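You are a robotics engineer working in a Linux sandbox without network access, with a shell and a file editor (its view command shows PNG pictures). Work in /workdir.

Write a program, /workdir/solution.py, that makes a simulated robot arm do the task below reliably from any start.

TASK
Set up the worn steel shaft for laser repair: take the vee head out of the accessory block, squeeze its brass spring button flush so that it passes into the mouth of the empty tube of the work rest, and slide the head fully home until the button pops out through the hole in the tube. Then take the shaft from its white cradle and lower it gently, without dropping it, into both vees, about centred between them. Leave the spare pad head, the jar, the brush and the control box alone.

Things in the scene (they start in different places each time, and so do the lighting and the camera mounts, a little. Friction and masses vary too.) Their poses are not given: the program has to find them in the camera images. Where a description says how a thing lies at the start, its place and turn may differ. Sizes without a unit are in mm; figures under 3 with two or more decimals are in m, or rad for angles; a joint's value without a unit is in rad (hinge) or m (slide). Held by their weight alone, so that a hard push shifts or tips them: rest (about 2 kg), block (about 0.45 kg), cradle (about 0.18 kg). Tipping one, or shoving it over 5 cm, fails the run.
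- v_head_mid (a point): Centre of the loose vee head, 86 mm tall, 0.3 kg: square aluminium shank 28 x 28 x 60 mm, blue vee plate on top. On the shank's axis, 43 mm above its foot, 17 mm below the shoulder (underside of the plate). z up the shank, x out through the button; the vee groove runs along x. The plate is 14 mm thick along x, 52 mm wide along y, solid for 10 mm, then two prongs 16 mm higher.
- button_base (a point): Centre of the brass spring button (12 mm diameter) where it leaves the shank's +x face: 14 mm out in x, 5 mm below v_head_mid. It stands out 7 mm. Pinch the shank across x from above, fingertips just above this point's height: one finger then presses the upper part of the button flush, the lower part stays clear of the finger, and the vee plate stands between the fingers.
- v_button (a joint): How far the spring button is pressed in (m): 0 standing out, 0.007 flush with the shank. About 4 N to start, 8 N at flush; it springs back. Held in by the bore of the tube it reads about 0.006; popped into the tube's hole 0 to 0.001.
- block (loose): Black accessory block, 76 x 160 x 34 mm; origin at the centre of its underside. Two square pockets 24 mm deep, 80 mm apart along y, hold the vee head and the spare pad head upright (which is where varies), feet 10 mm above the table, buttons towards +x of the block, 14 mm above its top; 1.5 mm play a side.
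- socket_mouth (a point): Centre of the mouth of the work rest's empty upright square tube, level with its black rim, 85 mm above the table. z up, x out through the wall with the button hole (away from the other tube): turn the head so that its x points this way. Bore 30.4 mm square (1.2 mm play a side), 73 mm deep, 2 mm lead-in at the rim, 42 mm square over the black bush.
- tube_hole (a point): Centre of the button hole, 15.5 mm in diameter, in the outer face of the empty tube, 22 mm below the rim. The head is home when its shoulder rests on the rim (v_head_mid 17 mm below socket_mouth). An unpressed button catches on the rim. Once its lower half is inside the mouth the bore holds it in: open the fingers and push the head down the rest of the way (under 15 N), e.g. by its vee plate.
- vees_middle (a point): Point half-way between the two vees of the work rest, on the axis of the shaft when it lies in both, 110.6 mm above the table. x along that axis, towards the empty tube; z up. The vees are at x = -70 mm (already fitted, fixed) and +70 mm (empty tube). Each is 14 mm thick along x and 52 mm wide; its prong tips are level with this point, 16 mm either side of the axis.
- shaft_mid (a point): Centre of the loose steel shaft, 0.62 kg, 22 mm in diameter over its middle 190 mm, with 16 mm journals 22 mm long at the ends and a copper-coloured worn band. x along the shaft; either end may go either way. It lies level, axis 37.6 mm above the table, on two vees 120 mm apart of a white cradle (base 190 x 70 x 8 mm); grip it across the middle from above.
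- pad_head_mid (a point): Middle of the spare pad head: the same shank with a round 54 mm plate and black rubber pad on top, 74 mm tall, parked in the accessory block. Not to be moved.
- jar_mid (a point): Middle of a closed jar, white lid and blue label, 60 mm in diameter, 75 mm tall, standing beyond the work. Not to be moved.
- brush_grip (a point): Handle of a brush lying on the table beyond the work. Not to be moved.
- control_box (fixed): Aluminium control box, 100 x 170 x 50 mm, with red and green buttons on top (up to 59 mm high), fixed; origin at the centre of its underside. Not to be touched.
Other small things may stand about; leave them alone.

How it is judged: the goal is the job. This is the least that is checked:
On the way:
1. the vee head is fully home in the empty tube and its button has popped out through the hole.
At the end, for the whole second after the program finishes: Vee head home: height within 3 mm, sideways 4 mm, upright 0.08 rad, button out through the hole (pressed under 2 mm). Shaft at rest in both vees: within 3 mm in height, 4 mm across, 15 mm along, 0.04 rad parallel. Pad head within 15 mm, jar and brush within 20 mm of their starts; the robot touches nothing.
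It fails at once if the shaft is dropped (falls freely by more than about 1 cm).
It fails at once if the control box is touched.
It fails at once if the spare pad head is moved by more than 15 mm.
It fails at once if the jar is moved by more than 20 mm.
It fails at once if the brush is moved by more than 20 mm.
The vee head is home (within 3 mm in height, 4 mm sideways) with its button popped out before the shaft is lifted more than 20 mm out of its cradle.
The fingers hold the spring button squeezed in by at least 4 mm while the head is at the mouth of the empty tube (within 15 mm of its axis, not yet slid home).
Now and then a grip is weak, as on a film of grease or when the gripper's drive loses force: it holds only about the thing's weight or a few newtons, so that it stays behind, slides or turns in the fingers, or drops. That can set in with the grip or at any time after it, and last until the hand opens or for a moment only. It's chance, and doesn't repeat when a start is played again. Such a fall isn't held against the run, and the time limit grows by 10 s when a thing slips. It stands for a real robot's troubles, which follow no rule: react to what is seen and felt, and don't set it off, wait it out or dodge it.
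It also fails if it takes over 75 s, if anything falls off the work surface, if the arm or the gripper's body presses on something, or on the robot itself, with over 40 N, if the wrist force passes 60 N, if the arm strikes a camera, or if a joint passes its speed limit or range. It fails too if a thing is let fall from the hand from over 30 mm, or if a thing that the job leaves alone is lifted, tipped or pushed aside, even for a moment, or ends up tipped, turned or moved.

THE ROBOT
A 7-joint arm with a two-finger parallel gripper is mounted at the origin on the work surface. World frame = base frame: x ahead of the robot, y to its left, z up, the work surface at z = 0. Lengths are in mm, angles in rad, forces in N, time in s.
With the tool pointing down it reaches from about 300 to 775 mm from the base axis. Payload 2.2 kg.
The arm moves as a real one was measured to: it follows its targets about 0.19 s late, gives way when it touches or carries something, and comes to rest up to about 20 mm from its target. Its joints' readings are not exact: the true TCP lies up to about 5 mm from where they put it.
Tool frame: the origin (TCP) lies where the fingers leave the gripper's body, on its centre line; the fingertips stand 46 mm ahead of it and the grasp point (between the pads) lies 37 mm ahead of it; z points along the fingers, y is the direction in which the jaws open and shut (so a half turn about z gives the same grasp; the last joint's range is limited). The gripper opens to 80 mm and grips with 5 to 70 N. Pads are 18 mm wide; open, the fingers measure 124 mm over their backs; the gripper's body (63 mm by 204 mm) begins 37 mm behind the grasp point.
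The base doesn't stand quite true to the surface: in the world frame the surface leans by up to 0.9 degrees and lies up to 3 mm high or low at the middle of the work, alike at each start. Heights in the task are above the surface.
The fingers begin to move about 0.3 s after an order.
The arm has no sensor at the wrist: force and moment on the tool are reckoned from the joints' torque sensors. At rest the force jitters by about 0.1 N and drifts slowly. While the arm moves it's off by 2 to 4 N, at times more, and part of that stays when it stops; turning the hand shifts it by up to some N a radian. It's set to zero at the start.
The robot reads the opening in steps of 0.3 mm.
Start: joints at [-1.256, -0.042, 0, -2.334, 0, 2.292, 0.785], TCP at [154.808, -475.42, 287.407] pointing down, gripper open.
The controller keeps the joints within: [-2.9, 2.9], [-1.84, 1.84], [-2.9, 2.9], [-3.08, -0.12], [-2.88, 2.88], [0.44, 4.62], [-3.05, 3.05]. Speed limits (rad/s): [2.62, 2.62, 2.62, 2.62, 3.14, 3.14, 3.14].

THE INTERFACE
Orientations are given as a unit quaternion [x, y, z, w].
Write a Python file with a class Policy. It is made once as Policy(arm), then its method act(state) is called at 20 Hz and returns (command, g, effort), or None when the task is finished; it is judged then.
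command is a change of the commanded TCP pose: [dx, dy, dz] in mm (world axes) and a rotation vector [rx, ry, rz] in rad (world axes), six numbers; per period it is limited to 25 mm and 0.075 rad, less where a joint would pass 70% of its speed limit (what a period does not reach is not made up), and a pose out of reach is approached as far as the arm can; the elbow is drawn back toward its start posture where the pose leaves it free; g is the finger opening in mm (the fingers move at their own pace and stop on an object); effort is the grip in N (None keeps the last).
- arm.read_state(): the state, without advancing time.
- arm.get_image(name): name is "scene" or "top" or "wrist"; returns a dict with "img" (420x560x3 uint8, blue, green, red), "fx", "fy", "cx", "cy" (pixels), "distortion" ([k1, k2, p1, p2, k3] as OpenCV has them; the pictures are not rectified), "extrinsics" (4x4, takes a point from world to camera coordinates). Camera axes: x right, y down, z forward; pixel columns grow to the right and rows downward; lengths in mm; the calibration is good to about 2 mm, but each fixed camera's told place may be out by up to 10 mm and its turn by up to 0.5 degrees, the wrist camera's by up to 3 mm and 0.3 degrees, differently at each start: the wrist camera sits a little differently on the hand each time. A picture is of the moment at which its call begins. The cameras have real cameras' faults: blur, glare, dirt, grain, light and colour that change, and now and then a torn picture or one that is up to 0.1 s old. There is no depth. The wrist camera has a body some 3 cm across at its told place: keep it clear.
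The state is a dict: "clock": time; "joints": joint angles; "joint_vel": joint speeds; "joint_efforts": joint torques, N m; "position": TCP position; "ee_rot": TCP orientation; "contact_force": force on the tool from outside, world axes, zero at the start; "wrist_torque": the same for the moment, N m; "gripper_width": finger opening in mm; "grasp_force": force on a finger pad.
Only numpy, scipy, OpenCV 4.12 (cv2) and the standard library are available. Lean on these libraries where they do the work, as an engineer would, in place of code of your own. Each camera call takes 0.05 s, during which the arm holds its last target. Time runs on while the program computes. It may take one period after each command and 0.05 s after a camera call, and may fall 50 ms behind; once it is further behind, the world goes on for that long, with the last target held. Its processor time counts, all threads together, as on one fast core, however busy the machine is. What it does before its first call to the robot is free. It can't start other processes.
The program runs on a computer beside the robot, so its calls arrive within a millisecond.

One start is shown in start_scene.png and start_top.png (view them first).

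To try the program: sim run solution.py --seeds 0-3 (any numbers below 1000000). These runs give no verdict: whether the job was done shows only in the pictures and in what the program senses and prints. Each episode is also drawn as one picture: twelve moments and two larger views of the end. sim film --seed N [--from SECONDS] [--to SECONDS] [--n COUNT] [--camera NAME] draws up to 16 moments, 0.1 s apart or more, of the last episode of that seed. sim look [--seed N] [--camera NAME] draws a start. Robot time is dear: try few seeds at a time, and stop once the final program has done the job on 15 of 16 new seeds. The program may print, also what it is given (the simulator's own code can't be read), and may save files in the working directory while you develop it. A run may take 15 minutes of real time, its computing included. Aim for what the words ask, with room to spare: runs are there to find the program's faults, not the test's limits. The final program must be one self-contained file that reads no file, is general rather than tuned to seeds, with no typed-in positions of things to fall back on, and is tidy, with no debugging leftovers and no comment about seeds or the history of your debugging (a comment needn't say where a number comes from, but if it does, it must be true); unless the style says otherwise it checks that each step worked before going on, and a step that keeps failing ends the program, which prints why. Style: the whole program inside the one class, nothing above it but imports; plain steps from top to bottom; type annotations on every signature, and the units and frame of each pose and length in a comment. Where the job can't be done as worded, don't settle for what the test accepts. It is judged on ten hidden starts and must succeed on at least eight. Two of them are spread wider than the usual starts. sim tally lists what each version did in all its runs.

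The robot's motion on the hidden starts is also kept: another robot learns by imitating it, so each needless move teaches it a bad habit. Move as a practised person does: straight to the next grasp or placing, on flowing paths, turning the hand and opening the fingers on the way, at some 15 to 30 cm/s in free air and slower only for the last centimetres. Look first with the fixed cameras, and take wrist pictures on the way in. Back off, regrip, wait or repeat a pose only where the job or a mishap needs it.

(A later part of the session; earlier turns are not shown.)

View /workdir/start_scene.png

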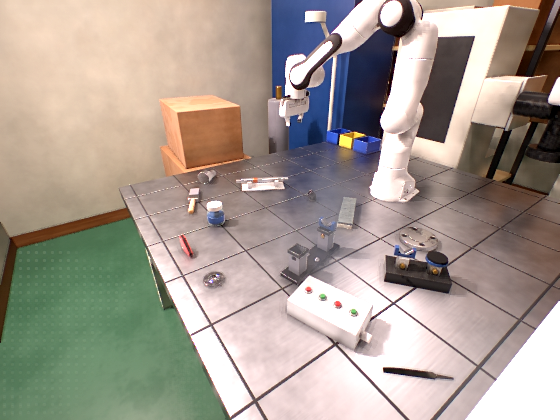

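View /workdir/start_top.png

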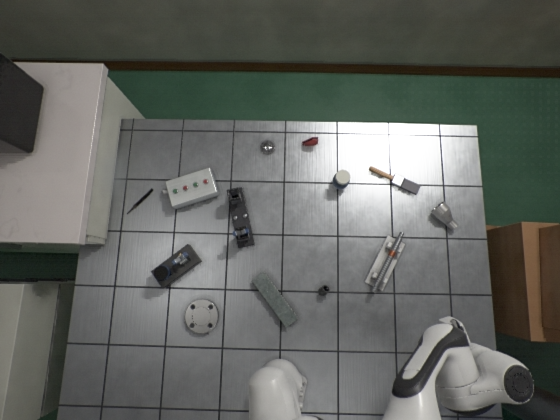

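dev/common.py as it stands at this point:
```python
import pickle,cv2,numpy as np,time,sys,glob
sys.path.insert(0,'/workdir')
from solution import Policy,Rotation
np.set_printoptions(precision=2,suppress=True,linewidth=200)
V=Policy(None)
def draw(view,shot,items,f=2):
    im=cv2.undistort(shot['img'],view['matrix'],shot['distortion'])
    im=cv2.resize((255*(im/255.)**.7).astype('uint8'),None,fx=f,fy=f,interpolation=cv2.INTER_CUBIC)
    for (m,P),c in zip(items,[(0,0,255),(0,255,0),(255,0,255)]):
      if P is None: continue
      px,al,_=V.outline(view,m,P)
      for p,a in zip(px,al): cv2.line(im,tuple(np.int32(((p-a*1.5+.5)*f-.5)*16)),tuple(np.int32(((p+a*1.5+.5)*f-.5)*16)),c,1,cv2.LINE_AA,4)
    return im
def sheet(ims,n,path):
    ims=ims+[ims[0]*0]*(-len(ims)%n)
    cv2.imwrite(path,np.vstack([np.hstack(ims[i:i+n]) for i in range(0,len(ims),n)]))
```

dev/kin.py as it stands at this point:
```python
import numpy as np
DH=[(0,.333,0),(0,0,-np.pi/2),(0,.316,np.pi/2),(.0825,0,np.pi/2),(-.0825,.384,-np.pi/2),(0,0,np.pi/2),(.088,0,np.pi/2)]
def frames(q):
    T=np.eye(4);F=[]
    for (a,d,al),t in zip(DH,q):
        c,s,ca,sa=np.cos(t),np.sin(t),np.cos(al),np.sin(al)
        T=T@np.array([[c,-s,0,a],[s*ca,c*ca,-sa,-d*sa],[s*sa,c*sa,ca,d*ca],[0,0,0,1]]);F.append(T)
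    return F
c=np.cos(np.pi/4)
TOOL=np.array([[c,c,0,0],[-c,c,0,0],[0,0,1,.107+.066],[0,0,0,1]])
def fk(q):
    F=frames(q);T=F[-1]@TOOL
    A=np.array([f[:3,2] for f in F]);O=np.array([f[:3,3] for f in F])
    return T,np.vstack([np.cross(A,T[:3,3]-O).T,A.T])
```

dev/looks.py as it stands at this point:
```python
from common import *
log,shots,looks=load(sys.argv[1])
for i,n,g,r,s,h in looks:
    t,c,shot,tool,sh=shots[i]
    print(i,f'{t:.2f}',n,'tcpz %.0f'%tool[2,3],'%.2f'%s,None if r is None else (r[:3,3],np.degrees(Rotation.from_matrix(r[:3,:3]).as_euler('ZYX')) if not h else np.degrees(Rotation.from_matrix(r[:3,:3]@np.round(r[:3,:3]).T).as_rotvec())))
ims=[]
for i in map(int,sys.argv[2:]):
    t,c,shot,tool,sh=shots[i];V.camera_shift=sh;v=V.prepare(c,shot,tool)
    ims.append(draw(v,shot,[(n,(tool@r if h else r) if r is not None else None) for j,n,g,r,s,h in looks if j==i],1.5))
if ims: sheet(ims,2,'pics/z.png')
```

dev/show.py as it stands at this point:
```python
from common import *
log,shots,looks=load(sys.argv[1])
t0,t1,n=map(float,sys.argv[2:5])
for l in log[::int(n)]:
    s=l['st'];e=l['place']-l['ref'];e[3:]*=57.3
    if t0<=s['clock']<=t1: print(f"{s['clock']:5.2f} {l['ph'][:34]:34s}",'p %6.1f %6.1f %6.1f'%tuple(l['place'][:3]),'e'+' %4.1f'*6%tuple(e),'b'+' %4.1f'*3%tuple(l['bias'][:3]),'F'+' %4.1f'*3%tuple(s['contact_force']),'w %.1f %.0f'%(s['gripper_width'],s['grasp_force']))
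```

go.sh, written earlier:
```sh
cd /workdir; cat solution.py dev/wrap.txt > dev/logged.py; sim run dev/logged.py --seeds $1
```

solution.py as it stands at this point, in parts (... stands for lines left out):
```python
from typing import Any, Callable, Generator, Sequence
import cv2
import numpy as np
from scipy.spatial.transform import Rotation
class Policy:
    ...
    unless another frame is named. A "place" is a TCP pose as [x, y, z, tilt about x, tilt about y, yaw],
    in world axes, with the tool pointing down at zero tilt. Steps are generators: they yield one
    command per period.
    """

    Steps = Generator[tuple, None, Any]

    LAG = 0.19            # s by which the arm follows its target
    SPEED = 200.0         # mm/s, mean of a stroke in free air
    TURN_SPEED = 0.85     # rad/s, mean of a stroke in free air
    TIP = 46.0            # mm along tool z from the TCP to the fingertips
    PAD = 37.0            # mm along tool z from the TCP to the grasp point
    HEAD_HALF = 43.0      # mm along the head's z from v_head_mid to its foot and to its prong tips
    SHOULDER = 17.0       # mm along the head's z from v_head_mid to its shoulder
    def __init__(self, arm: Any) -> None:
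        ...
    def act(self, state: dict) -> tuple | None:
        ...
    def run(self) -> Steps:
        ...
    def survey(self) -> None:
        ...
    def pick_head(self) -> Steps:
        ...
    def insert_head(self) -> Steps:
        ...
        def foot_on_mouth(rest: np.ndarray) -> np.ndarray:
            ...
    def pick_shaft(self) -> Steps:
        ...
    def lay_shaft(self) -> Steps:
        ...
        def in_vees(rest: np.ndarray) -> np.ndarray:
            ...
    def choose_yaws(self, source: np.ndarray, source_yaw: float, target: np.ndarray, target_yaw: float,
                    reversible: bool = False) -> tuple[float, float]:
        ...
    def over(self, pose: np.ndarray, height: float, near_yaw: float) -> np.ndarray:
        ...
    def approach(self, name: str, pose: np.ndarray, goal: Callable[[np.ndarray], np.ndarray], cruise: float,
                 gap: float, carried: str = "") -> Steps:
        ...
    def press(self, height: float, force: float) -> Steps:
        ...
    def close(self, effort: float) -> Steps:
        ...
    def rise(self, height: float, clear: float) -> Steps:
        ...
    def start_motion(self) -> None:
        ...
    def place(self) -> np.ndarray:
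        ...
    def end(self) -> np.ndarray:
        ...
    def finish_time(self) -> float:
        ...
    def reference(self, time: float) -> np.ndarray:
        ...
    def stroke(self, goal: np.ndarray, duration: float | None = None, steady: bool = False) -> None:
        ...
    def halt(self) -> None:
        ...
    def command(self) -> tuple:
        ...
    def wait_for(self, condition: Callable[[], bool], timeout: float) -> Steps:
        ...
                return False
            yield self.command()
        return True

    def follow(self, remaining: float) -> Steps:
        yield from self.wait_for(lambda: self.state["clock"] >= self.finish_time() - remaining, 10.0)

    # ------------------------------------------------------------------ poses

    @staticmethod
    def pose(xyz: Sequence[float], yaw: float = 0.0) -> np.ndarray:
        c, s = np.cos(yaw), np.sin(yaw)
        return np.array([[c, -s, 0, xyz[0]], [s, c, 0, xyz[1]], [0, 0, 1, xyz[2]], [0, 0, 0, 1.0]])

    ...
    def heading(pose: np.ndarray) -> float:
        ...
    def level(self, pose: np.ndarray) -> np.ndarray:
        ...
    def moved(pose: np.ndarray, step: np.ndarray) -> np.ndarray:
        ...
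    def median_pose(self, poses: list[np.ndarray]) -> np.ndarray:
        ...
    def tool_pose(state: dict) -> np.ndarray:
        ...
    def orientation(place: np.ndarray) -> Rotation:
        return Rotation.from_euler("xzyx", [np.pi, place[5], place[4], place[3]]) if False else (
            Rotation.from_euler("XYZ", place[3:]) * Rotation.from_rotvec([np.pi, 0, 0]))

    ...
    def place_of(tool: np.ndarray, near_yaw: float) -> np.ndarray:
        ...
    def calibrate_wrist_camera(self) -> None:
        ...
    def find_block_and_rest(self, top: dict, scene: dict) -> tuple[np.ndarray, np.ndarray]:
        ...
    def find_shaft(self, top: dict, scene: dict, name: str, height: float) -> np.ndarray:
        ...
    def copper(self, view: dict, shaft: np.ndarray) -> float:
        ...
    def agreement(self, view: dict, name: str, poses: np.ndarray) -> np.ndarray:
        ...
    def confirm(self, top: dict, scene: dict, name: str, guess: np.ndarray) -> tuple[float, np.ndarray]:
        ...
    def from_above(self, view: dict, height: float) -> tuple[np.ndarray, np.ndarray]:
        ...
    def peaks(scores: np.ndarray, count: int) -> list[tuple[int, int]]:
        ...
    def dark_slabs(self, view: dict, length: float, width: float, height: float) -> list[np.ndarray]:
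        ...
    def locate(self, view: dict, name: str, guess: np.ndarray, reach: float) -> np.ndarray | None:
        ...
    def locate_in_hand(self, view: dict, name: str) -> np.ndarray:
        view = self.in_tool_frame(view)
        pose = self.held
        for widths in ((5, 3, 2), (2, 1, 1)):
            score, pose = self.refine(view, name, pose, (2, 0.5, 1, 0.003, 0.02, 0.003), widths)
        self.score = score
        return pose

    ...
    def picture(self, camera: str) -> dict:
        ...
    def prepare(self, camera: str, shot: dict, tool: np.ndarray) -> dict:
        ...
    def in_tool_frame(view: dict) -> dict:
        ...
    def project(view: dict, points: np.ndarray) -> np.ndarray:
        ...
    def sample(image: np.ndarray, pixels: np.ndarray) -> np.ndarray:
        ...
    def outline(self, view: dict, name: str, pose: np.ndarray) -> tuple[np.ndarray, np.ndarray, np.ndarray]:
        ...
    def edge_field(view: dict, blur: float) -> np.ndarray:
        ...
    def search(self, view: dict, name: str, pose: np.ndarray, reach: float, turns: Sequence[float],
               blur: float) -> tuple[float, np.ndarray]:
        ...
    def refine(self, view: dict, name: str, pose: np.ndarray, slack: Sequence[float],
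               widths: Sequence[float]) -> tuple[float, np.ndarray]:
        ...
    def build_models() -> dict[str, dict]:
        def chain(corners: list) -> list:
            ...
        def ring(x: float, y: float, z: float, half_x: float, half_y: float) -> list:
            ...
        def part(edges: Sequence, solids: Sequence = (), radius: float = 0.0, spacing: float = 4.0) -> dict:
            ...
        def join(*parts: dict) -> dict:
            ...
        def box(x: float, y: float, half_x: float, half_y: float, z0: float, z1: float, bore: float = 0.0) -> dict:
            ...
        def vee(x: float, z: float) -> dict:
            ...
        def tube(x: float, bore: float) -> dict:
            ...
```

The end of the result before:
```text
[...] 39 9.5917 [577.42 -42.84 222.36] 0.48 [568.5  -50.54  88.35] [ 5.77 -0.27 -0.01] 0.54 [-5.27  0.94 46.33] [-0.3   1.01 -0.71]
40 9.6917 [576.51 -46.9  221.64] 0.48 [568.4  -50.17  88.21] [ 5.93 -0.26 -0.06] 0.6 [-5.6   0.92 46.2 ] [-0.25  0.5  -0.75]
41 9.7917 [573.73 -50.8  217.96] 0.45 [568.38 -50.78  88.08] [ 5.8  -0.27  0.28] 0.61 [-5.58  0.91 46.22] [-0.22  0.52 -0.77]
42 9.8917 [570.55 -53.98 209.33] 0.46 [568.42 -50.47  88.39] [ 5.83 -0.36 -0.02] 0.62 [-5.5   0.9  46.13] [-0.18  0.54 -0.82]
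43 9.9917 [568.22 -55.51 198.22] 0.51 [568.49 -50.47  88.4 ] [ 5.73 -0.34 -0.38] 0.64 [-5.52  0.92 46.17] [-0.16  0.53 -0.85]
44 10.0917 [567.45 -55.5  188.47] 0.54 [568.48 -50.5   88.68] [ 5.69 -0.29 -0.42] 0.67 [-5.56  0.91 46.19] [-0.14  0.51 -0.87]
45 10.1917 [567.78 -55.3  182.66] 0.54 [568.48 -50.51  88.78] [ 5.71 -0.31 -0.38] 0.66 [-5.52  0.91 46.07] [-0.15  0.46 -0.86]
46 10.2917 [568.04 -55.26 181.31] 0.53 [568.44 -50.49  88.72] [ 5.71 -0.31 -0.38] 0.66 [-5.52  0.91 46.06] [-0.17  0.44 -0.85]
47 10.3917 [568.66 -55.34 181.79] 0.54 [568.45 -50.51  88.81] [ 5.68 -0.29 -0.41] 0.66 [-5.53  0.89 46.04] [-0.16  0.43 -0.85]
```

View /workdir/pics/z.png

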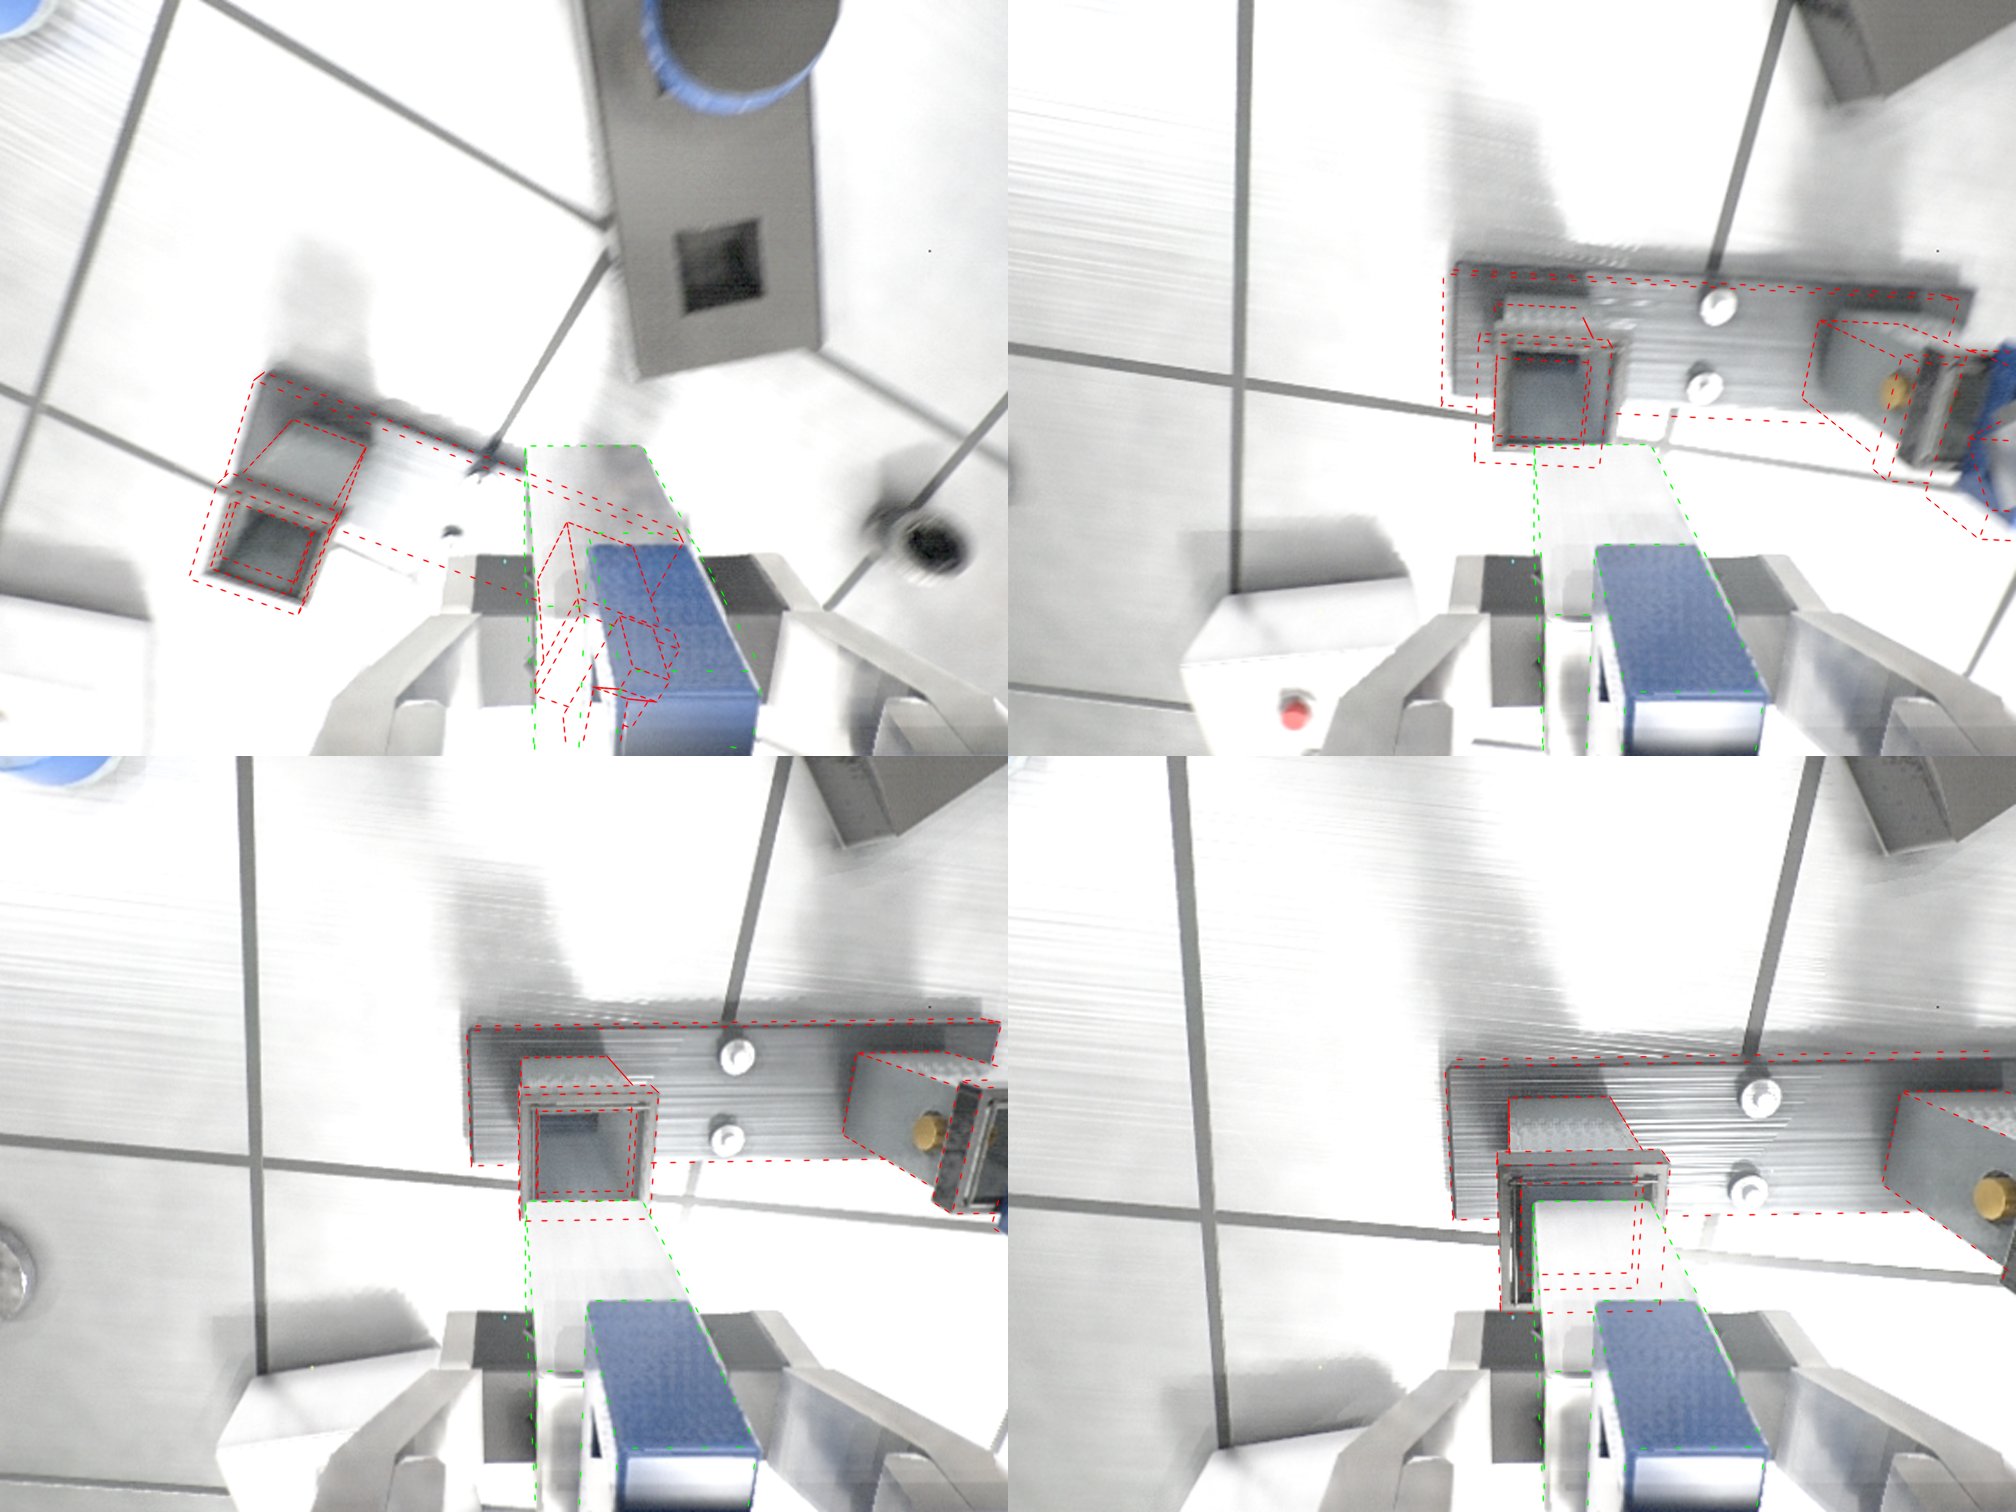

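```bash
cd /workdir; export OMP_NUM_THREADS=1 OPENBLAS_NUM_THREADS=1
cat >> dev/kin.py <<'E'
MS=[4.97,.647,3.229,3.588,1.226,1.667,.736+.9]
CS=np.array([(0.003875,0.002081,-0.04762),(-0.003141,-0.02872,0.003495),(0.027518,0.039252,-0.066502),(-0.05317,0.104419,0.027454),(-0.011953,0.041065,-0.038437),(0.060149,-0.014117,-0.010517),(0.005,-0.004,0.105)])
IS=np.array([(.7,.7,.009),(.008,.028,.026),(.037,.036,.011),(.026,.02,.028),(.036,.029,.009),(.002,.004,.005),(.016,.014,.007)])
def mass(q):
    F=frames(q);A=np.array([f[:3,2] for f in F]);O=np.array([f[:3,3] for f in F]);M=np.zeros((7,7))
    for i,f in enumerate(F):
        Jv=np.cross(A,f[:3,:3]@CS[i]+f[:3,3]-O).T;Jw=A.T.copy();Jv[:,i+1:]=0;Jw[:,i+1:]=0
        M+=MS[i]*Jv.T@Jv+Jw.T@f[:3,:3]@np.diag(IS[i])@f[:3,:3].T@Jw
    return M
Q0=np.array([-1.256,-0.042,0,-2.334,0,2.292,0.785])
from scipy.spatial.transform import Rotation as R
def ik(q,p,r,null):
    T,J=fk(q);q=q+null*(np.eye(7)-np.linalg.pinv(J)@J)@(Q0-q)
    for i in range(3):
        T,J=fk(q);q=q+np.linalg.pinv(J)@np.r_[p/1000-T[:3,3],(r*R.from_matrix(T[:3,:3]).inv()).as_rotvec()]
    return q
E
cat > dev/id2.py <<'E'
from common import *
from kin import *
from scipy.optimize import least_squares
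log,pics=pickle.load(open('data/survey.pkl','rb'))
A=[(st['clock'],st['joints'],p,R.from_quat(q)) for st,p,q in log]
l2=load(0)[0]
B=[(l['st']['clock'],l['st']['joints'],l['sent'][:3],V.orientation(l['sent'])) for l in l2 if l['st']['clock']<6.45]
dt=.01
def prep(A,null):
    t=np.array([a[0] for a in A]);q=np.array([a[1] for a in A]);qd=[];c=A[0][1].copy()
    for a in A: c=ik(c,a[2],a[3],null);qd.append(c)
    ts=np.arange(t[0],t[-1],dt);qi=np.array([np.interp(ts,t,q[:,j]) for j in range(7)]).T
    return t,q,np.array(qd),ts,np.array([fk(x)[1] for x in qi]),np.array([mass(x) for x in qi])
for null in (.01,.015,.02,.025,.03):
    t,q,qd,*_=prep(A,null);print(null,np.std((qd-q)[np.arange(len(t))[t>2.5]][:90,2]),np.std((qd-q)[:,2]),(qd-q)[[60,90,130,540],2])
D=[prep(A,.02),prep(B,.02)]
x0=np.log(np.r_[40,30,50,25,35,25,10, 750,15, 4,6,5,5,3,2,1, 37,2, 1,1,1,1,.6,.4,.3, .05,.05,.1,.003])
def sim(X,d):
    t,q,qd,ts,Js,Ms=d;P=np.exp(X[:,:29]);n=len(X)
    Kq,Kx,Dq,Dx,fc=P[:,:7],P[:,[7,7,7,8,8,8]],P[:,9:16],P[:,[16,16,16,17,17,17]],P[:,18:25]
    x=np.tile(q[0],(n,1));v=np.zeros((n,7));f=x.copy();out=[];I=np.eye(7)
    tt=np.c_[t,t+.0101].ravel();qq=np.stack([np.vstack([qd[:1],qd[:-1]]),qd],1).reshape(-1,7)
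    U=np.stack([np.interp(ts[:,None]-P[:,25],tt,qq[:,j]) for j in range(7)],2)
    for k in range(len(ts)):
        out.append(x);J=Js[k];M=Ms[k]+P[:,27,None,None]*I
        f=f+(U[k]-f)*(1-np.exp(-dt/P[:,26,None]))
        e=f-x;tau=Kq*e+(Kx*(e@J.T))@J+X[:,29:]
        Dm=np.einsum('ia,ni,ib->nab',J,Dx,J)+Dq[:,:,None]*I
        rhs=(M@v[...,None])[...,0]/dt+tau;Am=M/dt+Dm
        for it in range(3): v=np.linalg.solve(Am+(fc/(abs(v)+P[:,28,None]))[:,:,None]*I,rhs[...,None])[...,0]
        x=x+v*dt
    idx=np.round((t-t[0])/dt).astype(int).clip(0,len(ts)-1)
    e=np.array(out)[idx]-q[:,None]
    c=np.einsum('tij,tnj->nti',Js[idx],e)*np.r_[[1000]*3,150,150,100]
    return np.c_[c.reshape(n,-1),100*e.transpose(1,0,2).reshape(n,-1)]
x0=np.r_[x0,np.zeros(7)]
def res(X): return np.hstack([sim(X,d) for d in D]+[(X-x0)*3])
def jac(x):
    r=res(np.vstack([x,x+np.eye(len(x))*1e-2]));return ((r[1:]-r[0])/1e-2).T
r=least_squares(lambda x:res(x[None])[0],x0,jac,max_nfev=25,verbose=0)
np.set_printoptions(precision=3)
P=np.exp(r.x);print('Kq',P[:7],'Kx',P[7:9],'Dq',P[9:16],'Dx',P[16:18],'fc',P[18:25],'delay,filt,arm,eps',P[25:29],r.x[29:])
for d in D:
    e=sim(r.x[None],d)[0];n=len(d[0]);print(e[:n*6].reshape(n,6).std(0),e[n*6:].reshape(n,7).std(0)*10)
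np.save('data/dyn.npy',r.x)
E
time python3 dev/id2.py
```

```text
0.01 0.037492932738452944 0.15460257135898597 [0.19 0.26 0.27 0.59]
0.015 0.03425572377668521 0.1557499502503978 [0.18 0.25 0.26 0.58]
0.02 0.03204669759379738 0.1575695512127998 [0.18 0.24 0.25 0.58]
0.025 0.030512573218014892 0.15931646219630746 [0.18 0.24 0.24 0.57]
0.03 0.029431254413337486 0.1608290598311987 [0.18 0.23 0.24 0.57]
Kq [  0.147  54.793   0.089 288.617   0.103 124.105   0.163] Kx [853.169  96.51 ] Dq [14.943  6.328 19.91  70.654 12.554  3.739  0.866] Dx [41.779 11.929] fc [0.079 7.056 0.075 1.44  0.626 1.622 0.092] delay,filt,arm,eps [0.058 0.054 0.079 0.   ] [ -0.568 -10.622  -1.491   6.425   0.338   8.652   0.07 ]
[ 3.385  2.401 11.494  2.727  4.432  1.542] [52.364 23.725 50.652  8.773 23.088 20.849 19.816]
[2.282 1.653 6.714 2.358 2.275 1.355] [14.961 16.593 14.646  4.595 30.287 11.459 29.788]

real	1m9.219s
user	1m6.499s
sys	0m1.415s
```

```bash
cd /workdir; export OMP_NUM_THREADS=1 OPENBLAS_NUM_THREADS=1
sed -i 's/@(Q0-q)/@((Q0-q)*[0,0,1,0,0,0,0])/' dev/kin.py
python3 - <<'E'
s=open('dev/id2.py').read()
s=s.replace("(.01,.015,.02,.025,.03)","(.03,.04,.05,.06,.08)").replace(",.02)",",.05)")
open('dev/id2.py','w').write(s)
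E
time python3 dev/id2.py
```

```text
0.03 0.00779243682429773 0.02473442386828267 [-0.    0.01  0.01  0.  ]
0.04 0.010910615556805791 0.02682909246203543 [-0.05 -0.03 -0.02 -0.02]
0.05 0.016570920281035177 0.03538706092939664 [-0.08 -0.06 -0.04 -0.04]
0.06 0.022826303723845594 0.04385927686013467 [-0.11 -0.09 -0.05 -0.06]
0.08 0.03443148609260446 0.05714399967155462 [-0.15 -0.11 -0.06 -0.08]
Kq [19.725 45.318 34.51  27.117 26.282 52.954 13.839] Kx [394.105  15.029] Dq [ 6.388  9.541 10.405  6.159  0.886  3.874  1.417] Dx [26.255  1.896] fc [0.493 1.263 0.393 1.142 0.621 1.453 0.664] delay,filt,arm,eps [0.036 0.067 0.095 0.   ] [-0.223  1.203  0.087 -0.744 -0.151  0.326  0.024]
[0.341 0.54  0.402 0.516 0.408 0.227] [13.555  1.366 13.824  1.59   4.812  2.907  3.646]
[0.549 0.563 0.438 0.328 0.235 0.208] [7.012 1.652 7.221 1.212 4.33  2.028 3.72 ]

real	1m9.824s
user	0m57.153s
sys	0m5.466s
```

```bash
cd /workdir; export OMP_NUM_THREADS=1 OPENBLAS_NUM_THREADS=1
sed -i 's/,\.05)/,.033)/g; s/750,15,/400,15,/; s/(.03,.04,.05,.06,.08)/(.033,)/' dev/id2.py; python3 dev/id2.py
```

```text
0.033 0.008261623592388414 0.02388806391115834 [-0.02 -0.01  0.   -0.  ]
Kq [69.628 36.258 40.072 20.439 53.544 45.11  13.877] Kx [331.999  13.036] Dq [11.327  8.156  4.637  5.02   1.799  4.479  1.638] Dx [33.048  1.969] fc [1.418 1.045 0.504 0.876 1.27  1.198 0.64 ] delay,filt,arm,eps [0.05  0.031 0.095 0.   ] [ 1.353  0.992 -0.86  -0.627  0.294  0.308 -0.057]
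[0.341 0.441 0.368 0.495 0.331 0.246] [11.218  1.095 11.087  1.657  7.789  2.783  6.181]
[0.449 0.451 0.317 0.425 0.309 0.133] [15.152  1.113 14.311  0.92  13.301  1.945 10.304]
```

```bash
cd /workdir; export OMP_NUM_THREADS=1 OPENBLAS_NUM_THREADS=1
cp data/dyn.npy data/dynB.npy
sed -i 's/(X-x0)\*3/(X-x0)*np.r_[[14]*18,[6]*7,3,3,3,1,25,5,25,5,25,5,25]/' dev/id2.py; python3 dev/id2.py
cat > dev/plant.py <<'E'
import numpy as np
from kin import *
class Plant:
    def __init__(s,X,q,fs=1):
        P=np.exp(X[:29]);s.Kq,s.Kx,s.Dq,s.Dx,s.fc=P[:7],P[[7,7,7,8,8,8]],P[9:16],P[[16,16,16,17,17,17]],P[18:25]*fs
        s.delay,s.filt,s.arm=P[25:28];s.eps=max(P[28],2e-4);s.t0=X[29:];s.q=q.copy();s.v=q*0;s.f=q.copy();s.qd=q.copy();s.t=0;s.hist=[(-1,q.copy())];s.load=0
        T,J=fk(q);s.p=T[:3,3]*1000;s.r=R.from_matrix(T[:3,:3])
    def state(s):
        T,J=fk(s.q);return dict(clock=s.t,joints=s.q.copy(),joint_vel=s.v.copy(),position=T[:3,3]*1000,ee_rot=R.from_matrix(T[:3,:3]).as_quat(),contact_force=np.zeros(3),gripper_width=80,grasp_force=0)
    def step(s,c=None):
        if c is not None:
            s.p=s.p+c[:3];s.r=R.from_rotvec(c[3:])*s.r;s.qd=ik(s.qd,s.p,s.r,.033);s.hist=s.hist[-5:]+[(s.t,s.qd)]
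        T,J=fk(s.q);M=mass(s.q)+s.arm*np.eye(7);dt=.01;Dm=J.T*s.Dx@J+np.diag(s.Dq);K=J.T*s.Kx@J+np.diag(s.Kq)
        for k in range(5):
            u=[h for t,h in s.hist if t<=s.t-s.delay-.005][-1];s.f=s.f+(u-s.f)*(1-np.exp(-dt/s.filt))
            rhs=M@s.v/dt+K@(s.f-s.q)+s.t0-J[2]*s.load
            for it in range(3): s.v=np.linalg.solve(M/dt+Dm+np.diag(s.fc/(abs(s.v)+s.eps)),rhs)
            s.q=s.q+s.v*dt;s.t+=dt
E
cat > dev/ctl.py <<'E'
from common import *
from plant import *
import sys
X=np.load('data/dyn.npy');XB=np.load('data/dynB.npy');P=np.exp(X)
class C(Policy):
    G=dict(L=.1,kp=.3,ki=1.5,ke=3,v0=.006,fs=.9,m=1,lead=.03,null=1)
    def __init__(s): s.opening=s.effort=0;s.load=0;s.push=np.zeros(7)
    def reference(self, time):
        place = self.origin.copy()
        for start, duration, change, steady in self.strokes:
            u = min(max((time - start) / duration, 0.0), 1.0)
            place += change * (u if steady else u**3*(10-15*u+6*u*u))
        return place
    def command(s):
        G=s.G;now=s.state['clock'];q=s.state['joints'];S=np.r_[[1000.]*3,1,1,1]
        error=s.reference(now-G['L'])-s.place()
        s.bias=s.bias+G['ki']*min(now-s.last_command,.1)*np.clip(error,-S*.0+-np.r_[3,3,3,.01,.01,.01],np.r_[3,3,3,.01,.01,.01]);s.last_command=now
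        F=frames(q);T,J=fk(q);Ji=np.linalg.pinv(J)
        a,b,c=(s.reference(now+G['lead']+d) for d in (-.05,0,.05))
        v=Ji@((c-a)/.1/S);acc=Ji@((a+c-2*b)/.05**2/S)
        drift=-.66*q[2]*(np.eye(7)-Ji@J)[2]*G['null']
        want=v+drift+G['ke']*Ji@(error/S)
        tau=(np.diag(P[9:16])+J.T*P[[16,16,16,17,17,17]]@J)@v+G['m']*(mass(q)+.1*np.eye(7))@acc+G['fs']*P[18:25]*np.tanh(want/G['v0'])-X[29:]*[0,1,0,1,0,1,0]+J[2]*s.load
        off=J@np.linalg.solve(np.diag(P[:7])+J.T*P[[7,7,7,8,8,8]]@J,tau)*S
        change=b+off+s.bias+G['kp']*error-s.sent
        change /= max(1.0, np.linalg.norm(change[:3]) / 24, np.linalg.norm(change[3:]) / 0.073)
        turn = s.orientation(s.sent + change) * s.orientation(s.sent).inv()
        s.sent = s.sent + change
        return np.r_[change[:3], turn.as_rotvec()]
def trial(G,seed,verbose=False):
    rg=np.random.default_rng(seed)
    pl=Plant((X,XB)[seed%2],Q0,rg.uniform(.85,1.15,7));c=C();c.G=C.G|G
    for i in range(10):pl.step()
    c.state=pl.state();c.start_motion();c.sent=c.place_of(fk(Q0)[0]*[1,1,1,1000],c.sent[5]);E=[];U=[];Tr=[]
    def go(T,cam=False,rec=False):
        t=pl.t+T
        while pl.t<t:
            if cam: pl.step()
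            c.state=pl.state();u=c.command();pl.step(u)
            e=c.place()-c.reference(c.state['clock']-c.G['L']);e[:2]+=np.array([-e[4],e[3]])*80
            Tr.append(np.linalg.norm(e[:3]))
            if rec:E.append(np.r_[e[:3],e[3:]*57.3]);U.append(u)
            if verbose: print('%.2f'%pl.t,c.place()[:3],np.r_[e[:3],e[3:]*57.3],u[:3],rec)
    for k,(p,z) in enumerate((((rg.uniform(380,600),rg.uniform(-400,300)),120),((rg.uniform(520,700),rg.uniform(-100,150)),185))):
        g=np.r_[p,220,0,0,rg.uniform(-1.6,-.8)];c.stroke(g);T=c.strokes[-1][1];go(T-.4);go(.2,True)
        g=g+np.r_[rg.normal(0,7,2),0,0,0,rg.normal(0,.03)];c.stroke(g,.5);g[2]=z;c.stroke(g,.6+(220-z)/200);go(.3,True)
        g=g+np.r_[rg.normal(0,.7,2),0,0,0,0];c.stroke(g,.3);go(.1+(220-z)/200,True)
        g=g-[0,0,40,0,0,0];c.stroke(g,1.6,True);go(.3,True);go(.8,False,True)
        c.strokes=c.strokes[:-1];c.origin=c.origin+c.place()-c.end();go(.6)
        pl.load=c.load=3;c.stroke(np.r_[c.end()[:2],220,c.end()[3:]],.9);go(.5)
    E=np.array(E);U=np.array(U)
    return np.r_[np.sqrt((E**2).mean(0)),np.hypot(E[:,0],E[:,1]).max(),np.median(abs(np.diff(U[:,:3],axis=0)).max(1)),np.max(Tr)]
def ev(G): return np.mean([trial(G,s) for s in range(8)],0)
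if __name__=='__main__':
    from multiprocessing import Pool
    Gs=eval(sys.argv[1])
    for G,r in zip(Gs,Pool(4).map(ev,Gs)): print(G,r)
E
time python3 dev/ctl.py "[{},dict(m=0),dict(fs=0),dict(fs=.7),dict(fs=1),dict(ke=1),dict(ke=6),dict(ke=12),dict(v0=.003),dict(v0=.012),dict(kp=0),dict(kp=.8),dict(ki=.5),dict(ki=3),dict(L=.08),dict(L=.12),dict(null=0),dict(lead=0),dict(lead=.05,L=.08)]"
```

```text
0.033 0.008261623592388414 0.02388806391115834 [-0.02 -0.01  0.   -0.  ]
Kq [26.319 30.655 31.568 20.747 38.631 29.586  9.756] Kx [332.629  12.46 ] Dq [4.964 7.074 3.729 5.09  2.683 2.306 1.186] Dx [38.017  1.958] fc [0.586 0.959 0.317 0.824 0.9   0.849 0.501] delay,filt,arm,eps [0.045 0.03  0.079 0.   ] [ 0.433  0.957 -0.618 -0.636  0.195  0.087 -0.046]
[0.386 0.52  0.402 0.502 0.349 0.206] [11.313  1.138 11.119  1.72   7.723  3.075  6.076]
[0.63  0.516 0.305 0.424 0.398 0.159] [15.28   1.222 14.254  0.844 14.109  3.275 10.423]
{} [ 0.35  0.46  1.45  0.13  0.08  0.1   1.16  0.06 10.13]
{'m': 0} [ 0.52  0.62  1.09  0.13  0.08  0.11  1.61  0.06 16.4 ]
{'fs': 0} [ 1.19  0.55  0.95  0.19  0.31  0.16  2.27  0.02 11.78]
{'fs': 0.7} [0.41 0.43 1.34 0.13 0.1  0.11 1.15 0.05 9.9 ]
{'fs': 1} [ 0.28  0.5   1.5   0.12  0.08  0.09  1.18  0.07 10.53]
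{'ke': 1} [ 0.54  0.46  1.47  0.16  0.09  0.13  1.31  0.03 10.29]
{'ke': 6} [ 0.38  0.5   1.42  0.12  0.08  0.08  1.15  0.19 10.24]
{'ke': 12} [ 0.46  0.65  1.27  0.12  0.1   0.08  1.61  0.94 10.04]
{'v0': 0.003} [ 0.34  0.51  1.44  0.13  0.08  0.1   1.23  0.09 10.2 ]
{'v0': 0.012} [ 0.43  0.4   1.47  0.12  0.08  0.11  1.12  0.06 10.24]
{'kp': 0} [ 0.29  0.5   1.67  0.14  0.07  0.12  1.19  0.05 11.44]
{'kp': 0.8} [0.58 0.56 1.49 0.11 0.1  0.1  1.69 0.21 9.  ]
{'ki': 0.5} [ 0.69  0.79  1.2   0.11  0.12  0.1   1.84  0.04 10.01]
{'ki': 3} [0.37 0.5  1.76 0.13 0.09 0.11 1.25 0.11 9.85]
{'L': 0.08} [0.28 0.39 1.53 0.12 0.08 0.1  0.92 0.07 6.76]
{'L': 0.12} [ 0.46  0.58  1.27  0.12  0.08  0.11  1.53  0.05 14.89]
{'null': 0} [ 0.29  0.49  1.41  0.11  0.06  0.1   1.17  0.06 10.19]
{'lead': 0} [0.32 0.44 1.33 0.12 0.07 0.11 1.22 0.07 6.56]
{'lead': 0.05, 'L': 0.08} [ 0.35  0.46  1.6   0.13  0.09  0.11  1.12  0.07 10.58]

real	0m40.046s
user	2m6.205s
sys	0m0.101s
```

```bash
cd /workdir; export OMP_NUM_THREADS=1 OPENBLAS_NUM_THREADS=1
cat > dev/m.py <<'E'
from kin import *
rg=np.random.default_rng(0);A=[];b=[]
for i in range(60):
    q=Q0.copy();q[0]=0;p=np.array([rg.uniform(380,700),rg.uniform(-300,300),rg.uniform(90,230)])
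    for k in range(4): q=ik(q,p,R.from_euler('x',np.pi),.3)
    T,J=fk(q);M=mass(q)+.08*np.eye(7);W=np.linalg.pinv(J)[:,:3]
    K=np.linalg.inv(np.diag([26,31,32,21,39,30,10])+J.T*[333,333,333,12.5,12.5,12.5]@J);L=(J@K)*np.array([1,1,1,.15,.15,.1])[:,None]
    F=[np.diag(e) for e in np.eye(7)[:4]]+[J[:3].T@J[:3]]
    A.append(np.array([(L@f@W).ravel() for f in F]).T);b.append((L@M@W).ravel())
A=np.vstack(A);b=np.hstack(b);x=np.linalg.lstsq(A,b)[0];print(x,np.std(b),np.std(A@x-b))
E
python3 dev/m.py
sed -i 's/L=.1,kp=.3,ki=1.5,ke=3,v0=.006,fs=.9,m=1,lead=.03,null=1/L=.09,kp=.2,ki=2,ke=3,v0=.006,fs=.9,m=1,lead=0,null=0/' dev/ctl.py
python3 dev/ctl.py "[{},dict(L=.07),dict(L=.11),dict(ki=3),dict(ki=1.5),dict(kp=0),dict(kp=.5),dict(ke=5,v0=.01),dict(m=.7),dict(fs=1),dict(fs=.8),dict(ke=2)]"
```

```text
[ 0.59180153  0.82670827  0.14182501 -0.05134944  4.34595847] 0.005242021069516616 0.0005935362356497008
{} [0.34 0.54 1.4  0.11 0.06 0.08 1.31 0.06 8.51]
{'L': 0.07} [ 0.38  0.54  1.35  0.11  0.06  0.1   1.19  0.08 13.94]
{'L': 0.11} [0.27 0.48 1.39 0.12 0.06 0.08 1.17 0.06 6.95]
{'ki': 3} [0.35 0.57 1.19 0.1  0.06 0.09 1.47 0.08 8.94]
{'ki': 1.5} [0.33 0.58 1.43 0.12 0.05 0.09 1.23 0.07 8.36]
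{'kp': 0} [0.4  0.47 1.7  0.11 0.06 0.09 1.22 0.05 9.2 ]
{'kp': 0.5} [0.43 0.74 1.29 0.12 0.07 0.1  1.79 0.13 7.96]
{'ke': 5, 'v0': 0.01} [0.35 0.58 1.4  0.1  0.06 0.08 1.35 0.14 8.49]
{'m': 0.7} [ 0.36  0.6   0.9   0.12  0.07  0.09  1.49  0.06 12.52]
{'fs': 1} [0.37 0.61 1.44 0.12 0.06 0.09 1.42 0.09 8.31]
{'fs': 0.8} [0.32 0.47 1.36 0.11 0.06 0.09 1.11 0.05 8.78]
{'ke': 2} [0.38 0.48 1.4  0.13 0.06 0.09 1.15 0.04 8.53]
```

```bash
cd /workdir; export OMP_NUM_THREADS=1 OPENBLAS_NUM_THREADS=1
python3 - <<'E'
s=open('solution.py').read()
a=s.index("    LAG = 0.19");b=s.index("    # ------------------------------------------------------------------ poses")
s=s[:a]+'''    LAG = 0.11            # s by which the arm follows the plan once its dynamics are fed forward
    SPEED = 270.0         # mm/s in free air
    TURN_SPEED = 1.25     # rad/s in free air
    TIP = 46.0            # mm along tool z from the TCP to the fingertips
    PAD = 37.0            # mm along tool z from the TCP to the grasp point
    HEAD_HALF = 43.0      # mm along the head's z from v_head_mid to its foot and to its prong tips
    SHOULDER = 17.0       # mm along the head's z from v_head_mid to its shoulder

    def __init__(self, arm: Any) -> None:
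        cv2.setNumThreads(1)
        self.arm = arm
        self.models = self.build_models()
        self.rectifiers: dict[str, tuple] = {}
        self.camera_shift = np.zeros(3)       # mm, tool frame: true minus told place of the wrist camera
        self.state: dict = {}
        self.opening, self.effort = 80.0, 70.0    # mm, N
        self.job = self.run()

    def act(self, state: dict) -> tuple | None:
        self.state = state
        return next(self.job, None)

    # ------------------------------------------------------------------ the job

    def run(self) -> Steps:
        self.start_motion()
        try:
            self.survey()
            yield from self.pick_head()
            yield from self.insert_head()
            yield from self.pick_shaft()
            yield from self.lay_shaft()
            print("done")
        except RuntimeError as reason:
            print(f"stopped: {reason}")

    def survey(self) -> None:
        self.calibrate_wrist_camera()
        top, scene = self.picture("top"), self.picture("scene")
        self.block, self.rest = self.find_block_and_rest(top, scene)
        self.shaft = self.find_shaft(top, scene, "cradle", 37.6)
        self.state = self.arm.read_state()

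    def pick_head(self) -> Steps:
        facing = self.heading(self.block)
        if np.cos(facing) < 0:
            facing += np.pi
        yaw, self.tube_yaw = self.choose_yaws(self.block, facing + np.pi / 2, self.rest, self.heading(self.rest) + np.pi / 2)
        self.opening = 56.0
        self.block = yield from self.approach("block", self.block, lambda p: self.over(p, self.HEAD_HALF, yaw), 225, 8)
        z = yield from self.press(self.block[2, 3] + self.HEAD_HALF - 10, 20, 4.0)
        print("touch", z - self.block[2, 3] - self.HEAD_HALF)
        yield from self.close()
        head = self.pose(self.block[:3, 3], self.heading(self.block) + (np.pi if np.cos(self.heading(self.block) - facing) < 0 else 0))
        held = np.linalg.inv(self.tool_pose(self.state)) @ head
        self.held = self.pose((held[0, 3], 0, held[2, 3])) @ np.round(self.pose((0, 0, 0), self.heading(held))) @ np.diag([1.0, -1, -1, 1])
        self.gripped = self.held
        print("held", self.held[:3, 3], held[1, 3])

    def insert_head(self) -> Steps:
        self.load = 3.0
        yield from self.rise(225, 55)

        def foot_on_mouth(rest: np.ndarray) -> np.ndarray:
            return self.place_of(self.level(rest) @ self.pose((0, 0, self.HEAD_HALF)) @ np.linalg.inv(self.held), self.tube_yaw)

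        self.rest = yield from self.approach("rest", self.rest, foot_on_mouth, 225, 9, "head")
        z = yield from self.press(self.rest[2, 3] + self.TIP - 12, 30, 7.0, self.rest[2, 3] + 78)
        print("rim", z - self.rest[2, 3] - self.TIP)
        if z > self.rest[2, 3] + self.TIP + 5:
            raise RuntimeError("caught")
        self.opening, self.load = 60.0, 0.0
        yield from self.wait_for(lambda: self.state["gripper_width"] > 40, 1.5)
        z = yield from self.press(self.rest[2, 3] + self.HEAD_HALF - self.SHOULDER - 25, 30, 14.0, 1000)
        print("seat", z - self.rest[2, 3] - self.HEAD_HALF + self.SHOULDER)

    def pick_shaft(self) -> Steps:
        yield from self.rise(205, 50)
        view = self.picture("wrist")
        self.locate(view, "fitted rest", self.rest, 5.0)
        yaw, self.vees_yaw = self.choose_yaws(self.shaft, self.heading(self.shaft), self.rest, self.heading(self.rest), True)
        self.opening = 52.0
        self.shaft = yield from self.approach("cradle", self.shaft, lambda p: self.over(p, self.PAD, yaw), 205, 22)
        self.stroke(self.over(self.shaft, self.PAD, yaw), 60, 0.3)
        yield from self.follow(0.2)
        yield from self.close()
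        self.held = np.linalg.inv(self.tool_pose(self.state)) @ self.shaft
        self.gripped = self.held
        print("held", self.held[:3, 3])

    def lay_shaft(self) -> Steps:
        self.load = 6.1
        yield from self.rise(185, 75)
        goal = self.over(self.level(self.rest) @ self.pose((-70, 0, 25.6)), self.held[2, 3], self.vees_yaw)
        self.stroke(np.r_[goal[:2], 185, goal[3:]], 240, 0.6)
        yield from self.follow(0.35)
        self.stroke(goal + (0, 0, 8, 0, 0, 0), 100, 0.35)
        while self.state["clock"] < self.finish_time() - 0.25:
            self.locate_in_hand(self.picture("wrist"), "shaft")
            yield self.command()
        z = yield from self.press(goal[2] - 15, 18, 6.0)
        print("vees", z - goal[2])
        self.opening, self.load = 52.0, 0.0
        yield from self.wait_for(lambda: self.state["gripper_width"] > 34, 1.5)
        yield from self.rise(215, 60)
        yield from self.follow(-self.LAG)
        view = self.picture("wrist")
        rest = self.locate(view, "fitted rest", self.rest, 5.0)
        self.locate(view, "shaft", self.level(self.rest) @ self.pose((-70, 0, 25.6), self.heading(self.shaft) - yaw_hack if False else 0), 8.0)

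    # ------------------------------------------------------------------ skills

    def choose_yaws(self, source: np.ndarray, source_yaw: float, target: np.ndarray, target_yaw: float,
                    reversible: bool = False) -> tuple[float, float]:
        now = self.end()
        options = []
        for i in range(-3, 4):
            for j in range(-3, 4):
                yaws = (source_yaw + i * np.pi, target_yaw + j * np.pi)
                wrists = [np.pi / 4 + np.arctan2(p[1, 3], p[0, 3]) - yaw for p, yaw in zip((source, target), yaws)]
                if (reversible or (i - j) % 2 == 0) and max(map(abs, wrists)) < 2.8:
                    options.append((abs(yaws[0] - now[5]) + abs(yaws[1] - yaws[0]), yaws))
        if not options:
            raise RuntimeError("the wrist cannot make the turn between grasp and placing")
        return min(options)[1]

    def over(self, pose: np.ndarray, height: float, near_yaw: float) -> np.ndarray:
        yaw = near_yaw + (self.heading(pose) - near_yaw + np.pi / 4) % (np.pi / 2) - np.pi / 4
        return np.r_[pose[:3, 3] + (0, 0, height), 0, 0, yaw]

    def approach(self, name: str, pose: np.ndarray, goal: Callable[[np.ndarray], np.ndarray], cruise: float,
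                 gap: float, carried: str = "") -> Steps:
        above = goal(pose)
        above[2] = cruise
        self.stroke(above)
        yield from self.follow(0.35)
        self.stroke(np.r_[above[:2], (cruise + goal(pose)[2] + gap) / 2 + 10, above[3:]], 120, 0.4)
        sightings: list[np.ndarray] = []
        grips: list[np.ndarray] = []
        deadline = self.state["clock"] + 5
        while self.state["clock"] < deadline:
            view = self.picture("wrist")
            seen = self.locate(view, name, pose, 6.0 if len(sightings) > 1 else 22.0)
            if carried == "head":
                grips.append(self.locate_in_hand(view, carried))
                self.held = self.median_pose(grips[-3:])
            if seen is not None:
                sightings.append(seen)
                pose = self.median_pose(sightings[-3:])
                gate = goal(pose) + (0, 0, gap, 0, 0, 0)
                if len(sightings) < 3:
                    self.stroke(np.r_[gate[:2], self.end()[2], gate[3:]], ramp=0.25)
                elif len(sightings) == 3:
                    self.stroke(np.r_[gate[:2], self.end()[2], gate[3:]], ramp=0.2)
                    self.stroke(gate, 130, 0.4)
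                else:
                    self.stroke(gate, ramp=0.15)
                miss = abs(self.miss(gate))
                if len(sightings) > 4 and miss[2] < 8 and max(miss[:2]) < (0.7 if carried else 1.5) and miss[5] < 0.015:
                    return pose
            yield self.command()
        raise RuntimeError(f"could not line up with the {name}")

    def press(self, floor: float, speed: float, force: float, guided: float = 0.0) -> Steps:
        base = np.median([f[2] for f in self.forces[-5:]])
        self.stroke(np.r_[self.end()[:2], floor, self.end()[3:]], speed, 0.2)
        while self.state["clock"] < self.finish_time() + 0.2 and np.mean([f[2] for f in self.forces[-2:]]) - base < force:
            if self.place()[2] < guided:
                self.steering[:] = 0
            yield self.command()
        self.halt()
        return self.place()[2]

    def close(self) -> Steps:
        self.opening = 0.0
        yield from self.wait_for(lambda: self.state["gripper_width"] < 40, 1.0)
        self.steering[:] = 0
        yield from self.wait_for(lambda: self.state["grasp_force"] > 0.8 * self.effort, 1.0)

    def rise(self, height: float, clear: float) -> Steps:
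        self.origin, self.strokes = self.place(), []
        self.steering[:] = 1
        start = self.origin[2]
        self.stroke(np.r_[self.origin[:2], height, self.origin[3:]], 220, 0.45)
        yield from self.wait_for(lambda: self.reference(self.state["clock"])[2] > start + clear, 2.0)

    # ------------------------------------------------------------------ motion

    def start_motion(self) -> None:
        self.origin = self.place_of(self.tool_pose(self.state), self.heading(self.tool_pose(self.state)))
        self.sent = self.origin.copy()
        self.strokes: list[tuple] = []
        self.bias, self.steering, self.load = np.zeros(6), np.ones(6), 0.0
        self.forces: list[np.ndarray] = []
        self.last_command = self.state["clock"]

    def place(self) -> np.ndarray:
        return self.place_of(self.tool_pose(self.state), self.sent[5])

    def miss(self, goal: np.ndarray) -> np.ndarray:
        error = goal - self.place()
        error[:2] += 70 * error[[4, 3]] * (-1, 1)
        return error

    def end(self) -> np.ndarray:
        return self.origin + sum(change for *_, change in self.strokes)

    def finish_time(self) -> float:
        return max((start + run + ramp for start, run, ramp, _ in self.strokes), default=0.0)

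    def reference(self, time: float) -> np.ndarray:
        def distance(t: float, ramp: float) -> float:
            return 0.0 if t < 0 else t - ramp / 2 if t > ramp else (t - ramp / np.pi * np.sin(np.pi * t / ramp)) / 2

        return self.origin + sum(change * (distance(time - start, ramp) - distance(time - start - run, ramp)) / run
                                 for start, run, ramp, change in self.strokes)

    def stroke(self, goal: np.ndarray, speed: float = SPEED, ramp: float = 0.5) -> None:
        change = goal - self.end()
        run = max(ramp, np.linalg.norm(change[:3]) / speed, np.linalg.norm(change[3:]) / self.TURN_SPEED)
        self.strokes.append((self.state["clock"], run, ramp, change))

    def halt(self) -> None:
        here = self.reference(self.state["clock"])
        self.origin, self.strokes = np.r_[here[:2], self.place()[2], here[3:]], []

    def command(self) -> tuple:
        now = self.state["clock"]
        self.forces.append(np.asarray(self.state["contact_force"]))
        error = self.miss(self.reference(now - self.LAG)) * self.steering
        most = np.array([3, 3, 3, 0.01, 0.01, 0.01])
        self.bias = np.clip(self.bias + 2.0 * min(now - self.last_command, 0.1) * np.clip(error, -most, most), -4 * most, 4 * most)
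        self.last_command = now
        before, here, after = (self.reference(now + dt) for dt in (-0.05, 0, 0.05))
        lead = self.feed_forward((after - before) / 0.1, (after + before - 2 * here) / 0.05 ** 2, error)
        change = here + lead + self.bias + 0.2 * error - self.sent
        change /= max(1.0, np.linalg.norm(change[:3]) / 24, np.linalg.norm(change[3:]) / 0.073)
        turn = self.orientation(self.sent + change) * self.orientation(self.sent).inv()
        self.sent = self.sent + change
        return np.r_[change[:3], turn.as_rotvec()], self.opening, self.effort

    def feed_forward(self, velocity: np.ndarray, acceleration: np.ndarray, error: np.ndarray) -> np.ndarray:
        per_si = np.array([1000, 1000, 1000, 1, 1, 1.0])
        jacobian = self.jacobian()
        rates, gains, wanted = (np.linalg.pinv(jacobian) @ (np.c_[velocity, acceleration, velocity + 3 * error] / per_si[:, None])).T
        stiffness = np.diag([26, 31, 32, 21, 39, 30, 10]) + jacobian.T * np.repeat([333, 12.5], 3) @ jacobian
        damping = np.diag([5, 7.1, 3.7, 5.1, 2.7, 2.3, 1.2]) + jacobian.T * np.repeat([38, 2], 3) @ jacobian
        inertia = np.diag([0.6, 0.8, 0.15, 0, 0.08, 0.08, 0.08]) + 4.3 * jacobian[:3].T @ jacobian[:3]
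        friction = 0.85 * np.array([0.59, 0.96, 0.32, 0.82, 0.9, 0.85, 0.5]) * np.tanh(wanted / 0.006)
        torque = inertia @ gains + damping @ rates + friction + jacobian[2] * self.load - (0, 0.96, 0, -0.64, 0, 0.09, 0)
        return jacobian @ np.linalg.solve(stiffness, torque) * per_si

    def jacobian(self) -> np.ndarray:
        links = zip((0, 0, 0, 82.5, -82.5, 0, 88), (333, 0, 316, 0, 384, 0, 0), (0, -1, 1, 1, -1, 1, 1), self.state["joints"])
        frame, columns = np.eye(4), []
        for length, offset, twist, angle in links:
            c = 1 - abs(twist)
            frame = frame @ np.array([[1, 0, 0, length], [0, c, -twist, 0], [0, twist, c, 0], [0, 0, 0, 1]]) @ self.pose((0, 0, offset), angle)
            columns.append((frame[:3, 2], (self.state["position"] - frame[:3, 3]) / 1000))
        axes, arms = np.swapaxes(columns, 0, 1)
        return np.c_[np.cross(axes, arms), axes].T

    def wait_for(self, condition: Callable[[], bool], timeout: float) -> Steps:
        deadline = self.state["clock"] + timeout
        while not condition():
            if self.state["clock"] >= deadline:
                return False
            yield self.command()
        return True

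    def follow(self, remaining: float) -> Steps:
        yield from self.wait_for(lambda: self.state["clock"] >= self.finish_time() - remaining, 10.0)

'''+s[b:]
s=s.replace("self.heading(self.shaft) - yaw_hack if False else 0","0")
s=s.replace('''Rotation.from_euler("xzyx", [np.pi, place[5], place[4], place[3]]) if False else (
            Rotation.from_euler("XYZ", place[3:]) * Rotation.from_rotvec([np.pi, 0, 0]))''','Rotation.from_euler("XYZ", place[3:]) * Rotation.from_rotvec([np.pi, 0, 0])')
s=s.replace('''        pose = self.held
        for widths in ((5, 3, 2), (2, 1, 1)):
            score, pose = self.refine(view, name, pose, (2, 0.5, 1, 0.003, 0.02, 0.003), widths)
''','''        score, pose = self.refine(view, name, self.gripped, (2, 0.5, 0.1, 0.002, 0.01, 0.002), (5, 3, 2, 1.5, 1))
''')
open('solution.py','w').write(s)
E
bash dev/go.sh 0;python3 dev/looks.py 1; python3 dev/show.py 1 0 100 2
```

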